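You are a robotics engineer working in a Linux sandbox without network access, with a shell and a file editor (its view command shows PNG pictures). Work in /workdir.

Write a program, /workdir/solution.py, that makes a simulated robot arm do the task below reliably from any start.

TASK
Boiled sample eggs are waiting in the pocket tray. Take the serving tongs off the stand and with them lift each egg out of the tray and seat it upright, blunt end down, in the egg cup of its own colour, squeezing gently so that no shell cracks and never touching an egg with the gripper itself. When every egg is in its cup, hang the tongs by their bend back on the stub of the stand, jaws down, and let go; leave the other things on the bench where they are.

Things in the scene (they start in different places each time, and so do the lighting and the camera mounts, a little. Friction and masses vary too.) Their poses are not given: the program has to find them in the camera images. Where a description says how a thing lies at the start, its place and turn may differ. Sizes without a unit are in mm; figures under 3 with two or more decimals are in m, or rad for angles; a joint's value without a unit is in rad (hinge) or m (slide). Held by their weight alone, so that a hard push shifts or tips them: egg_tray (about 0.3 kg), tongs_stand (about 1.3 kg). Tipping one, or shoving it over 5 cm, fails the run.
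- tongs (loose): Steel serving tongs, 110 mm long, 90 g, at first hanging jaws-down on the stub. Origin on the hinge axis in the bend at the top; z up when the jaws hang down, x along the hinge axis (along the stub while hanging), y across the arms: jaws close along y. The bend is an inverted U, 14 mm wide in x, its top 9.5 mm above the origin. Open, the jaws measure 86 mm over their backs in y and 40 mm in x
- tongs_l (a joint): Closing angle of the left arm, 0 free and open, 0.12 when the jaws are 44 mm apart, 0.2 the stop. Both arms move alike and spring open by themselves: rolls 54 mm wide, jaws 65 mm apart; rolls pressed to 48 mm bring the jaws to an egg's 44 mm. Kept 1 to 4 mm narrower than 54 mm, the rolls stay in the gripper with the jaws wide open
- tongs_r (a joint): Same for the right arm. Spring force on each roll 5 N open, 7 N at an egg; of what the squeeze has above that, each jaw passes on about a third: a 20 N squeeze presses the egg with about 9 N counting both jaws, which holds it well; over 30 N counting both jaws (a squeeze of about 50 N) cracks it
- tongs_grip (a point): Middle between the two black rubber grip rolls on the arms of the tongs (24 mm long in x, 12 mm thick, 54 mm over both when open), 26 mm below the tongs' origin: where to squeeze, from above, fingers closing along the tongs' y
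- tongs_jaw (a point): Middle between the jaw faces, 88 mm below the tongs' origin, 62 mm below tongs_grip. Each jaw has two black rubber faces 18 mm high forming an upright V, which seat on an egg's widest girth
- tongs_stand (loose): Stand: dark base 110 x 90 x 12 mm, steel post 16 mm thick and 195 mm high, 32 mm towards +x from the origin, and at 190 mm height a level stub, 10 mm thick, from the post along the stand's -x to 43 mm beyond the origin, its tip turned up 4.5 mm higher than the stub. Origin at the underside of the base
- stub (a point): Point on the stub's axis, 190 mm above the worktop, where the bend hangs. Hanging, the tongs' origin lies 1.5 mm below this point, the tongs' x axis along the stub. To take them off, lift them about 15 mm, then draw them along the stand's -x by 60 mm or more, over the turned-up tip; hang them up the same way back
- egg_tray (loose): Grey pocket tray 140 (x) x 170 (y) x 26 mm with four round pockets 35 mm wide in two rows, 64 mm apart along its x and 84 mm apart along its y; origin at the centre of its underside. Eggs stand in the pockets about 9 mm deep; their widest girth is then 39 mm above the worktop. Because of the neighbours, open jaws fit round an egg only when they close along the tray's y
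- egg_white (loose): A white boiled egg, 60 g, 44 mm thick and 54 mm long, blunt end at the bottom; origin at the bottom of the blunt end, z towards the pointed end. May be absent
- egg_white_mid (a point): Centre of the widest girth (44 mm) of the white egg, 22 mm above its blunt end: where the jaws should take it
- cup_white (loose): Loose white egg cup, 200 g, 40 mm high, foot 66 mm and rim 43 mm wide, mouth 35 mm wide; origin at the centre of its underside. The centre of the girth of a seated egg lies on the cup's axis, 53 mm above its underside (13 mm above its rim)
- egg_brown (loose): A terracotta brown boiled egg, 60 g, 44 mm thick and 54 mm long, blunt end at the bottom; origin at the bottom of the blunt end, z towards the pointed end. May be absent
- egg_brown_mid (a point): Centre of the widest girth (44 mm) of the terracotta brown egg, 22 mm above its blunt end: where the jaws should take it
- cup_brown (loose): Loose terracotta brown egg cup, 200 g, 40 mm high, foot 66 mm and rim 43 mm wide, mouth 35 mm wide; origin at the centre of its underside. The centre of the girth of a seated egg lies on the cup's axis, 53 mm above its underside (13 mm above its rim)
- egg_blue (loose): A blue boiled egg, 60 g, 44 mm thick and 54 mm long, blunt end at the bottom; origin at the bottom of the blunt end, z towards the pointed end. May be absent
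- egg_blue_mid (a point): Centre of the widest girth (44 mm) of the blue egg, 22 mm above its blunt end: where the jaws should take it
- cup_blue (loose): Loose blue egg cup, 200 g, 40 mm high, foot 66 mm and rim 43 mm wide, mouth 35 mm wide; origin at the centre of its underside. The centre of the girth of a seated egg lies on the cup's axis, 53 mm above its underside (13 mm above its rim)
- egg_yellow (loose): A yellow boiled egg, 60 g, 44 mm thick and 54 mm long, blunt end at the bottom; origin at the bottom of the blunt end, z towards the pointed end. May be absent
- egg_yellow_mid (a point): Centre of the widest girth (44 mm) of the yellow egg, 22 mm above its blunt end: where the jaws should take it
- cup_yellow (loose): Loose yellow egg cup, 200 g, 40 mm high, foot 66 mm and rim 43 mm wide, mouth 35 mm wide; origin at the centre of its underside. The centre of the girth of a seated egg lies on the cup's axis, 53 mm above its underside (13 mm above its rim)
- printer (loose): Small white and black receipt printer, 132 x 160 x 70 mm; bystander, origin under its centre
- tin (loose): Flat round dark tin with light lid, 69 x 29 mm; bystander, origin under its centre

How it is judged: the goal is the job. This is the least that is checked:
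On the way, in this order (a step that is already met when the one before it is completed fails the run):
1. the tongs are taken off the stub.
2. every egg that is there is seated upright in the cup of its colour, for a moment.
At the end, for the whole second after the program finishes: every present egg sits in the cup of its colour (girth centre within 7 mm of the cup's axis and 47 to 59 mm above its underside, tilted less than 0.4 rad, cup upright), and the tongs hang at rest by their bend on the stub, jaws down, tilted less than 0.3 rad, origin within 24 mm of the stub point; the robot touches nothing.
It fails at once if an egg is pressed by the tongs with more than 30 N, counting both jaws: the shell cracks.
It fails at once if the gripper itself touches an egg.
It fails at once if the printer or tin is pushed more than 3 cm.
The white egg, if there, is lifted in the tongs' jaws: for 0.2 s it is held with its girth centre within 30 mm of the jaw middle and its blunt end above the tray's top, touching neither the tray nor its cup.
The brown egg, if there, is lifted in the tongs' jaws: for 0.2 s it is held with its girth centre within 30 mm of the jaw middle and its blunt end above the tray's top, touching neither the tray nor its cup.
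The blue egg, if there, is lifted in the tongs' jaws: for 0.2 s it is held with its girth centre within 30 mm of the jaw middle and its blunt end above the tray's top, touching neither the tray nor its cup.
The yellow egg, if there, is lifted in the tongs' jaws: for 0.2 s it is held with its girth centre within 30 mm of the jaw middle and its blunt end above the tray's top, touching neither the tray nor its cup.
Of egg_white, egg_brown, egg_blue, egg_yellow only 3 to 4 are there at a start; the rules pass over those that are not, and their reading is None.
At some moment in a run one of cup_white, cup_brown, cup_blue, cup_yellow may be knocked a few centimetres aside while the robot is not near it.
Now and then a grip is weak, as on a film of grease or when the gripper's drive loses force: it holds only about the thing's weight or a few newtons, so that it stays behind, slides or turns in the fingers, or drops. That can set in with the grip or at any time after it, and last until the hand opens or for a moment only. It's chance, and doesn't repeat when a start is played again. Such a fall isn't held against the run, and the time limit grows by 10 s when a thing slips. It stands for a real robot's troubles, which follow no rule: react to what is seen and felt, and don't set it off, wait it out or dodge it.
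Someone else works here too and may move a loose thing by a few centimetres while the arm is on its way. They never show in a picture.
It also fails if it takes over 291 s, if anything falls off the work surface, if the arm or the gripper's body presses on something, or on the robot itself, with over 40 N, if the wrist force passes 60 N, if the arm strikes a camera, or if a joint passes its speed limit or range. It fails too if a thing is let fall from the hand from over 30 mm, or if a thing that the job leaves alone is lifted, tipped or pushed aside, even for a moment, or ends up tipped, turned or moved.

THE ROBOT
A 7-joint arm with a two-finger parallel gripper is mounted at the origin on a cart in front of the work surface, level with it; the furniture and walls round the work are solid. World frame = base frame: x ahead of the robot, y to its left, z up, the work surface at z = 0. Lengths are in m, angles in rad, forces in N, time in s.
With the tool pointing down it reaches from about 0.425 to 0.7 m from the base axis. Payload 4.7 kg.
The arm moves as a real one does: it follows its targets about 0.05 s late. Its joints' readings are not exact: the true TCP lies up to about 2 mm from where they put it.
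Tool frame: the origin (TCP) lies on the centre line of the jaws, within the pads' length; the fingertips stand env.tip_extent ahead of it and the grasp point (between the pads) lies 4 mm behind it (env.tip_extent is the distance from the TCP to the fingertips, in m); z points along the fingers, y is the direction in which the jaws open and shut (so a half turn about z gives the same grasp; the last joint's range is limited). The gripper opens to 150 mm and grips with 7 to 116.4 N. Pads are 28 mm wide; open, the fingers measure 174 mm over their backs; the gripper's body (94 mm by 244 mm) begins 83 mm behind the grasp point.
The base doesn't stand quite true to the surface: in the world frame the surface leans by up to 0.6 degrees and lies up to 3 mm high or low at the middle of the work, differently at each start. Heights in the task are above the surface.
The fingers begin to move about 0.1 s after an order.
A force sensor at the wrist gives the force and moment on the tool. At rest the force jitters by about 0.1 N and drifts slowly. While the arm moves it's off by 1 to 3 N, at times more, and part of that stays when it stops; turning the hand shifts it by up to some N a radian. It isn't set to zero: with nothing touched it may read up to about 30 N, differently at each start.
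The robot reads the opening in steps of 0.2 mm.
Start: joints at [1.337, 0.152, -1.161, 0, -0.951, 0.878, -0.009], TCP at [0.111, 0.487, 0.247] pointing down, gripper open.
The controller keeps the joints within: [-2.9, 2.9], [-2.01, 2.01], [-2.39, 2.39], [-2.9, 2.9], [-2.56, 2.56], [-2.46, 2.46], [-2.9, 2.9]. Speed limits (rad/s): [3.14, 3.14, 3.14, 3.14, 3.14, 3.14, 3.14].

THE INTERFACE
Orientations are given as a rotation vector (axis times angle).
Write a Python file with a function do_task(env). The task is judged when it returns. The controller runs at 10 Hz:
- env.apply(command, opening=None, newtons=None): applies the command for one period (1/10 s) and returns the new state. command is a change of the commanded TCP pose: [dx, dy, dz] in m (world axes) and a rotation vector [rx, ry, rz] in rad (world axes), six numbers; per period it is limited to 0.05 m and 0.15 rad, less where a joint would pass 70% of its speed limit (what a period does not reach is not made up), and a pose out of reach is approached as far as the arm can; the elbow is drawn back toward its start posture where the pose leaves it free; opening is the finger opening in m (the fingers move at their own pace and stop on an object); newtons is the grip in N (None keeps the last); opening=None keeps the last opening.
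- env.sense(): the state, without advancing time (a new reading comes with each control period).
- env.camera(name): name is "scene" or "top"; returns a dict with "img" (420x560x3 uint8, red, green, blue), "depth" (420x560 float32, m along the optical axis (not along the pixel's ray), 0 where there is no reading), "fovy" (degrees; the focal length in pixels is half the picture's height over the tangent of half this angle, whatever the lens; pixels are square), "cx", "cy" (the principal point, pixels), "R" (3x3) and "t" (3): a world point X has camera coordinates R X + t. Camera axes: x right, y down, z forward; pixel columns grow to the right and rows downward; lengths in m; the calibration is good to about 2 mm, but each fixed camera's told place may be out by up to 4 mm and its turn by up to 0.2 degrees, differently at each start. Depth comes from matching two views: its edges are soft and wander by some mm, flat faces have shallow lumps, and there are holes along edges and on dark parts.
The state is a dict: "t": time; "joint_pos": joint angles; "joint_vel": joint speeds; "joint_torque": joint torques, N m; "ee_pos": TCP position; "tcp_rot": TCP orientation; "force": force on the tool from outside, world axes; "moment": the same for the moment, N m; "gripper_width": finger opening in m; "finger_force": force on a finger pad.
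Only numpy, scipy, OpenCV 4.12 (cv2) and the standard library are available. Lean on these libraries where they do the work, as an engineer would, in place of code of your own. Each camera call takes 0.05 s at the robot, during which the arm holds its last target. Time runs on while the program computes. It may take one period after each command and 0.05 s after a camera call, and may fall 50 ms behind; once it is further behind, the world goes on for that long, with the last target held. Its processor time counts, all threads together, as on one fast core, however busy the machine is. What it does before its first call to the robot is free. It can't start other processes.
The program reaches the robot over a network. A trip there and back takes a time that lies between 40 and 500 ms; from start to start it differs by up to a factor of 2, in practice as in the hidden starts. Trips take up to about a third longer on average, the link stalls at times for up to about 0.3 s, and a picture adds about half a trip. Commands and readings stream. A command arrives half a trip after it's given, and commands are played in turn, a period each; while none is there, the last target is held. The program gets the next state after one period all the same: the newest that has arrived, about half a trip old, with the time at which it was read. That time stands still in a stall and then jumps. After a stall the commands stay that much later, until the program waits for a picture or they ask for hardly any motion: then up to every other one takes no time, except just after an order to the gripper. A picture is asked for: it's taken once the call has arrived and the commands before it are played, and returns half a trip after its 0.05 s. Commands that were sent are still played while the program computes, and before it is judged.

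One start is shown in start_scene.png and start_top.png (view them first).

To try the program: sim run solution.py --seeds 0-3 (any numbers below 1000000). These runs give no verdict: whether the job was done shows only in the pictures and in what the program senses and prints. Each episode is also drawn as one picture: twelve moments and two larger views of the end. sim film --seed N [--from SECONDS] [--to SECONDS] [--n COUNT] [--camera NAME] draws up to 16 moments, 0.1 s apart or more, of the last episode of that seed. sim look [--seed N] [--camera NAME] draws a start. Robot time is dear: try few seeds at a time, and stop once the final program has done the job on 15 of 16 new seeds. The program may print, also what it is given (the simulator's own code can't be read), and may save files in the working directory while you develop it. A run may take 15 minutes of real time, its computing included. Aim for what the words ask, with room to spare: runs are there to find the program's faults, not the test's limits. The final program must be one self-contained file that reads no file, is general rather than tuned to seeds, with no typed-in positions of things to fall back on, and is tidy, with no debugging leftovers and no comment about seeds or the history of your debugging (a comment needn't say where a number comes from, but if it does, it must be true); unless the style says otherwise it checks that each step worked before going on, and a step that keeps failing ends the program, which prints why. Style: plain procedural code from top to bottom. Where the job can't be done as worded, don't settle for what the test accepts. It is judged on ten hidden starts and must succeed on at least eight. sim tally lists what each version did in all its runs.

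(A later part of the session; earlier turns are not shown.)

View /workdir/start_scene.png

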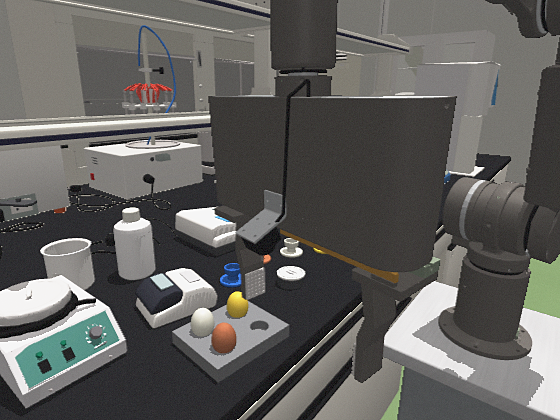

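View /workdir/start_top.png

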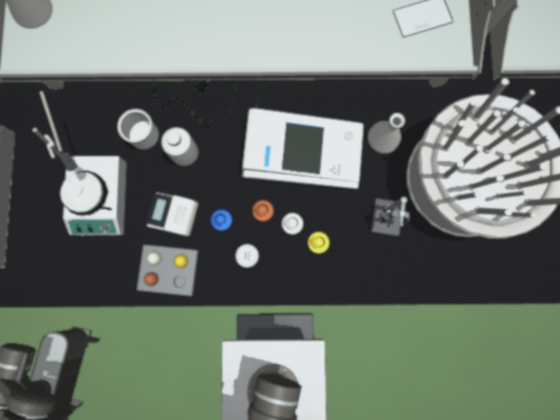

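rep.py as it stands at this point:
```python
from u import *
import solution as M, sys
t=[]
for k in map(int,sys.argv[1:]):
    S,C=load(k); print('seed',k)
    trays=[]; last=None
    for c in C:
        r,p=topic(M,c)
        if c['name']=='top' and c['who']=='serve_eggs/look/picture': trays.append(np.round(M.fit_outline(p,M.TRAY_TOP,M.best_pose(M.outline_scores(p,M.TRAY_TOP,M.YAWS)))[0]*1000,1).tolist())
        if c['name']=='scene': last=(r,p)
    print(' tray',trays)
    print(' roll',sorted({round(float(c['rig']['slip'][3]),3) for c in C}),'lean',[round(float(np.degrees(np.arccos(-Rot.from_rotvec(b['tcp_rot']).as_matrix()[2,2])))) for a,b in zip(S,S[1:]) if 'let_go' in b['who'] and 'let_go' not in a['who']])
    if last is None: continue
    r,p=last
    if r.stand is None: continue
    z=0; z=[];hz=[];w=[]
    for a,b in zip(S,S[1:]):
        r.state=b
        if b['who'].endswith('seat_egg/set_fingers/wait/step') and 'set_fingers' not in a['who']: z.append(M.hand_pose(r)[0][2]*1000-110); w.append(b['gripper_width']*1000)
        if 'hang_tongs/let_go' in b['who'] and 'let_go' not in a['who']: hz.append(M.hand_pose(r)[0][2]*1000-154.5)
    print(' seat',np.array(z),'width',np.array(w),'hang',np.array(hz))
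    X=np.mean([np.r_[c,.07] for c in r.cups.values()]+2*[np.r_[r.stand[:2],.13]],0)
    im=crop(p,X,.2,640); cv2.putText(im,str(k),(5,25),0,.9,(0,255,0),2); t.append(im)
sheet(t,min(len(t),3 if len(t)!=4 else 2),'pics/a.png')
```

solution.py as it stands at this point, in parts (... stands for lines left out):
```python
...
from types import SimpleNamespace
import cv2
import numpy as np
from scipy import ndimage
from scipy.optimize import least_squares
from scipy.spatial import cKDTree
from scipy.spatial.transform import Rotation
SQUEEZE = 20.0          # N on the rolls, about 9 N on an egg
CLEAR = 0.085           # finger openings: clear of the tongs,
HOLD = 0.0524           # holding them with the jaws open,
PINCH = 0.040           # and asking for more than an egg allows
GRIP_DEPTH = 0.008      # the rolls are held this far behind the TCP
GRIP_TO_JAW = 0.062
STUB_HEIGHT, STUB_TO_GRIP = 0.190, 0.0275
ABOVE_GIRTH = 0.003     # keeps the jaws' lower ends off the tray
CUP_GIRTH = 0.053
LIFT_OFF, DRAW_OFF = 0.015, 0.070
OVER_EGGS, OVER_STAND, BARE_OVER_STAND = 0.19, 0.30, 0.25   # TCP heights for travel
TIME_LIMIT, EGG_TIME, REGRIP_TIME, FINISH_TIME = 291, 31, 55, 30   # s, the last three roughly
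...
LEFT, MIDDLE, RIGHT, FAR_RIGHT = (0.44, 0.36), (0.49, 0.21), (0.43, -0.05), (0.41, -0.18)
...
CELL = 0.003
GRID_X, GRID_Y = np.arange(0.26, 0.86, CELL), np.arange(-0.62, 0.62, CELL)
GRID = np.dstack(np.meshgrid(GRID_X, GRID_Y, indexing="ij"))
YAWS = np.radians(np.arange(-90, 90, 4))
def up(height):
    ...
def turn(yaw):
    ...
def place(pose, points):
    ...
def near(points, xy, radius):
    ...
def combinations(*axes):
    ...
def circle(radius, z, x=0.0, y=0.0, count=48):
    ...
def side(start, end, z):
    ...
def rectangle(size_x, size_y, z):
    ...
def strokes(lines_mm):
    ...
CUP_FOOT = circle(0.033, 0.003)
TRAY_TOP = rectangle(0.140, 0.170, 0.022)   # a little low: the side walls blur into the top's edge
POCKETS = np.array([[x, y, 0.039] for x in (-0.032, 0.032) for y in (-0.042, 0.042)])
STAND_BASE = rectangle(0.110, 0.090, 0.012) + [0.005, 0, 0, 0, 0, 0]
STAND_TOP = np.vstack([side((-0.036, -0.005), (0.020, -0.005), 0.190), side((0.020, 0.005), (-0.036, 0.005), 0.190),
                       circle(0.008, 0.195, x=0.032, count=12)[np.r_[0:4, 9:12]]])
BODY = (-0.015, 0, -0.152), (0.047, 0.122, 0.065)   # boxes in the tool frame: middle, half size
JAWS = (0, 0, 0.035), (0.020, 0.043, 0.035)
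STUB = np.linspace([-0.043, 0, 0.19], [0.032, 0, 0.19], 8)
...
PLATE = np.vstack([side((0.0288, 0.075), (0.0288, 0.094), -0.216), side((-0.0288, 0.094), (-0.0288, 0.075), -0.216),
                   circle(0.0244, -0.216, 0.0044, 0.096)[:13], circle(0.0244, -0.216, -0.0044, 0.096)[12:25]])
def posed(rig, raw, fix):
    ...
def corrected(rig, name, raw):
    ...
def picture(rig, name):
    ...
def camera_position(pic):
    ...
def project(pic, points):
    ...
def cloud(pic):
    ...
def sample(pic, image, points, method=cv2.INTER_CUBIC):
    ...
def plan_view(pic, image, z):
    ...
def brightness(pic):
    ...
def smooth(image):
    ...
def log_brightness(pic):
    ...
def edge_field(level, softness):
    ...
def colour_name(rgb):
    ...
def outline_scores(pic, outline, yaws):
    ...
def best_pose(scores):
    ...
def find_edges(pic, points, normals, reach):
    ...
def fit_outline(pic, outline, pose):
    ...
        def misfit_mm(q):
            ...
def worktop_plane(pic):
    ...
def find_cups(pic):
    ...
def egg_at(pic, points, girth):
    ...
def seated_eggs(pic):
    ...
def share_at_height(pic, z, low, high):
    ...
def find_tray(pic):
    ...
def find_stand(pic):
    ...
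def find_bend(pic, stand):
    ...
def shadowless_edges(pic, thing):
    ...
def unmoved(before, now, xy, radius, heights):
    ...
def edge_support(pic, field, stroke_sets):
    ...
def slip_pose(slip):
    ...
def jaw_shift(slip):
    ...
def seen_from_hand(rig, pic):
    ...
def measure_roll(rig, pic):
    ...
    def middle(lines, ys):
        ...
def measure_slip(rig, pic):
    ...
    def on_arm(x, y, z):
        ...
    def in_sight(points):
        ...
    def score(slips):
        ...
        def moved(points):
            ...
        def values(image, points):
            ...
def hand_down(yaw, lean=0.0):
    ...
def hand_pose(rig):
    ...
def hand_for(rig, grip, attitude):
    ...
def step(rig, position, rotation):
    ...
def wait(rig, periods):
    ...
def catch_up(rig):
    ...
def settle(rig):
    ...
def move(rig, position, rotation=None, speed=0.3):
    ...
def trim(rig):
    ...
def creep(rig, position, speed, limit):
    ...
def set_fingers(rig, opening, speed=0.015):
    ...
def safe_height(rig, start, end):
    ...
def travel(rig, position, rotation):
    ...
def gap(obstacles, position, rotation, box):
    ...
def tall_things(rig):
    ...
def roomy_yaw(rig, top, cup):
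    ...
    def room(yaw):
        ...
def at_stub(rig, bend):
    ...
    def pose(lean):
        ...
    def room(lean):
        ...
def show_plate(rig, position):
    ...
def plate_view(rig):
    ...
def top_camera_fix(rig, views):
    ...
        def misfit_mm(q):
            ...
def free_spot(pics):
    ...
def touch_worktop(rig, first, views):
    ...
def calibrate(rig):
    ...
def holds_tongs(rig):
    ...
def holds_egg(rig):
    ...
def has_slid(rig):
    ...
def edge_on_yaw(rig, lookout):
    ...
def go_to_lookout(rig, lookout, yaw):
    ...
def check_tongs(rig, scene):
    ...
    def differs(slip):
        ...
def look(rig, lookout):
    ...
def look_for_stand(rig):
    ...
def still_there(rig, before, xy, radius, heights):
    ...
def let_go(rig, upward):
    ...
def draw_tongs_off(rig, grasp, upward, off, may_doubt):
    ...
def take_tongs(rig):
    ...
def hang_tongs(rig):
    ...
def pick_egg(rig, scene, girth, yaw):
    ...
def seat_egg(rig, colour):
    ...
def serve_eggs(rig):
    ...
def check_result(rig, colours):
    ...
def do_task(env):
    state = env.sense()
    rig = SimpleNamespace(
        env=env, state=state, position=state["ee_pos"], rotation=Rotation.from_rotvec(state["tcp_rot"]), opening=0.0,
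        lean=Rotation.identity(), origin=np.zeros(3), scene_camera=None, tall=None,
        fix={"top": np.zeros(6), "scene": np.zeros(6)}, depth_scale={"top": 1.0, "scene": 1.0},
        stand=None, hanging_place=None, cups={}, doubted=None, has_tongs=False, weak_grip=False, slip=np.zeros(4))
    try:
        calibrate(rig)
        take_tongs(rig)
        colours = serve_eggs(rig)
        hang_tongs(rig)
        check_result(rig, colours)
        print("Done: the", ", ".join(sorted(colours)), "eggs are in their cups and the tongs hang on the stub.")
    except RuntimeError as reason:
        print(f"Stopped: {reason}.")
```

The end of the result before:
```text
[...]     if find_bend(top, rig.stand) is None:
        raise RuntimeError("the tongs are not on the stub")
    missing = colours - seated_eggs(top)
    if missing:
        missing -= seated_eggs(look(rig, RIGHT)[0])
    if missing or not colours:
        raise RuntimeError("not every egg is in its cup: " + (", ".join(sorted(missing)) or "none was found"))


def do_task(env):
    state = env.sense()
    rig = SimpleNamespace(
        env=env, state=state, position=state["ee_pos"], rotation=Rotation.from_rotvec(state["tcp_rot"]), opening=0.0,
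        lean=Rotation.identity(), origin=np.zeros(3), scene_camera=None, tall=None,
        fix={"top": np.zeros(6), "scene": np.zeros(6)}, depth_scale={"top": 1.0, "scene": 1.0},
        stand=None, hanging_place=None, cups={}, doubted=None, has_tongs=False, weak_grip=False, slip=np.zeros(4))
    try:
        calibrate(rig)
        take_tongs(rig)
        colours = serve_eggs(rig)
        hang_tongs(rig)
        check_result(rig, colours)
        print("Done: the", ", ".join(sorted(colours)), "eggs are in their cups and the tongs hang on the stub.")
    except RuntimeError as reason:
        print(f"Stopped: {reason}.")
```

```bash
cd /workdir; sed -i 's/rig\.lean/rig.worktop/g; s/ lean=Rotation.identity()/ worktop=Rotation.identity()/' solution.py; grep -n "worktop\b" solution.py | grep -c rig; awk 'length>130' solution.py; md5sum solution.py
cat > ends.py <<'E'
import cv2,numpy as np,glob,sys,os
t=[]
for k in sys.argv[1:]:
    im=cv2.imread(max(glob.glob(f'pics/film_*_{k}.png'),key=os.path.getmtime))
    a=cv2.resize(im[675+160:675+370,600+150:600+450],None,fx=3,fy=3,interpolation=cv2.INTER_CUBIC); cv2.putText(a,k,(5,30),0,1,(0,255,0),2); t.append(a)
cv2.imwrite('pics/a.png',np.vstack([np.hstack(t[i:i+2]) for i in range(0,len(t),2)]))
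E
sim run solution.py --seeds 100-107 | grep -v drawn; python3 ends.py 100 101 102 103; cp pics/a.png pics/b.png; python3 ends.py 104 105 106 107
```

View /workdir/pics/b.png

View /workdir/pics/a.png

```text
8
6caa603b4f718fd23966aff3026cf768  solution.py
seed 100: ran (152.37 s, 9.41 s of it while the program computed)
  peaks (forces smoothed over 0.04 s; joint_speed as a share of its limit): {'wrist_N': 13.25, 'joint_speed': 0.34}; upsets: ['cup_yellow knocked at 7.4 s']
  printed:
    Done: the blue, brown, white eggs are in their cups and the tongs hang on the stub.
seed 101: ran (159.28 s, 9.22 s of it while the program computed)
  peaks (forces smoothed over 0.04 s; joint_speed as a share of its limit): {'wrist_N': 16.74, 'joint_speed': 0.37}; upsets: ['cup_white knocked at 27.7 s']
  printed:
    Done: the blue, brown, yellow eggs are in their cups and the tongs hang on the stub.
seed 102: ran (181.07 s, 11.13 s of it while the program computed)
  peaks (forces smoothed over 0.04 s; joint_speed as a share of its limit): {'wrist_N': 14.2, 'joint_speed': 0.35}; upsets: ['cup_blue knocked at 9.8 s', 'cup_white was moved 26 mm at 10.5 s']
  printed:
    Done: the blue, brown, white, yellow eggs are in their cups and the tongs hang on the stub.
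seed 103: ran (163.72 s, 8.99 s of it while the program computed)
  peaks (forces smoothed over 0.04 s; joint_speed as a share of its limit): {'wrist_N': 18.91, 'joint_speed': 0.34}; upsets: ['cup_white was moved 18 mm at 6.5 s', 'cup_blue knocked at 21.2 s']
  printed:
    Done: the blue, white, yellow eggs are in their cups and the tongs hang on the stub.
seed 104: ran (159.32 s, 9.03 s of it while the program computed)
  peaks (forces smoothed over 0.04 s; joint_speed as a share of its limit): {'wrist_N': 16.39, 'joint_speed': 0.34}; upsets: ['cup_white knocked at 26.4 s']
  printed:
    Done: the blue, brown, yellow eggs are in their cups and the tongs hang on the stub.
seed 105: ran (154.1 s, 9.28 s of it while the program computed)
  peaks (forces smoothed over 0.04 s; joint_speed as a share of its limit): {'wrist_N': 14.17, 'joint_speed': 0.4}; upsets: ['cup_white was moved 29 mm at 10.0 s', 'cup_brown knocked at 26.5 s']
  printed:
    Done: the blue, brown, white eggs are in their cups and the tongs hang on the stub.
seed 106: ran (154.98 s, 9.11 s of it while the program computed)
  peaks (forces smoothed over 0.04 s; joint_speed as a share of its limit): {'wrist_N': 16.62, 'joint_speed': 0.34}; upsets: ['cup_brown knocked at 41.0 s']
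  printed:
    Done: the blue, brown, yellow eggs are in their cups and the tongs hang on the stub.
seed 107: ran (150.31 s, 9.15 s of it while the program computed)
  peaks (forces smoothed over 0.04 s; joint_speed as a share of its limit): {'wrist_N': 17.52, 'joint_speed': 0.35}; upsets: ['cup_brown knocked at 46.6 s']
  printed:
    Done: the blue, white, yellow eggs are in their cups and the tongs hang on the stub.
8 run
```

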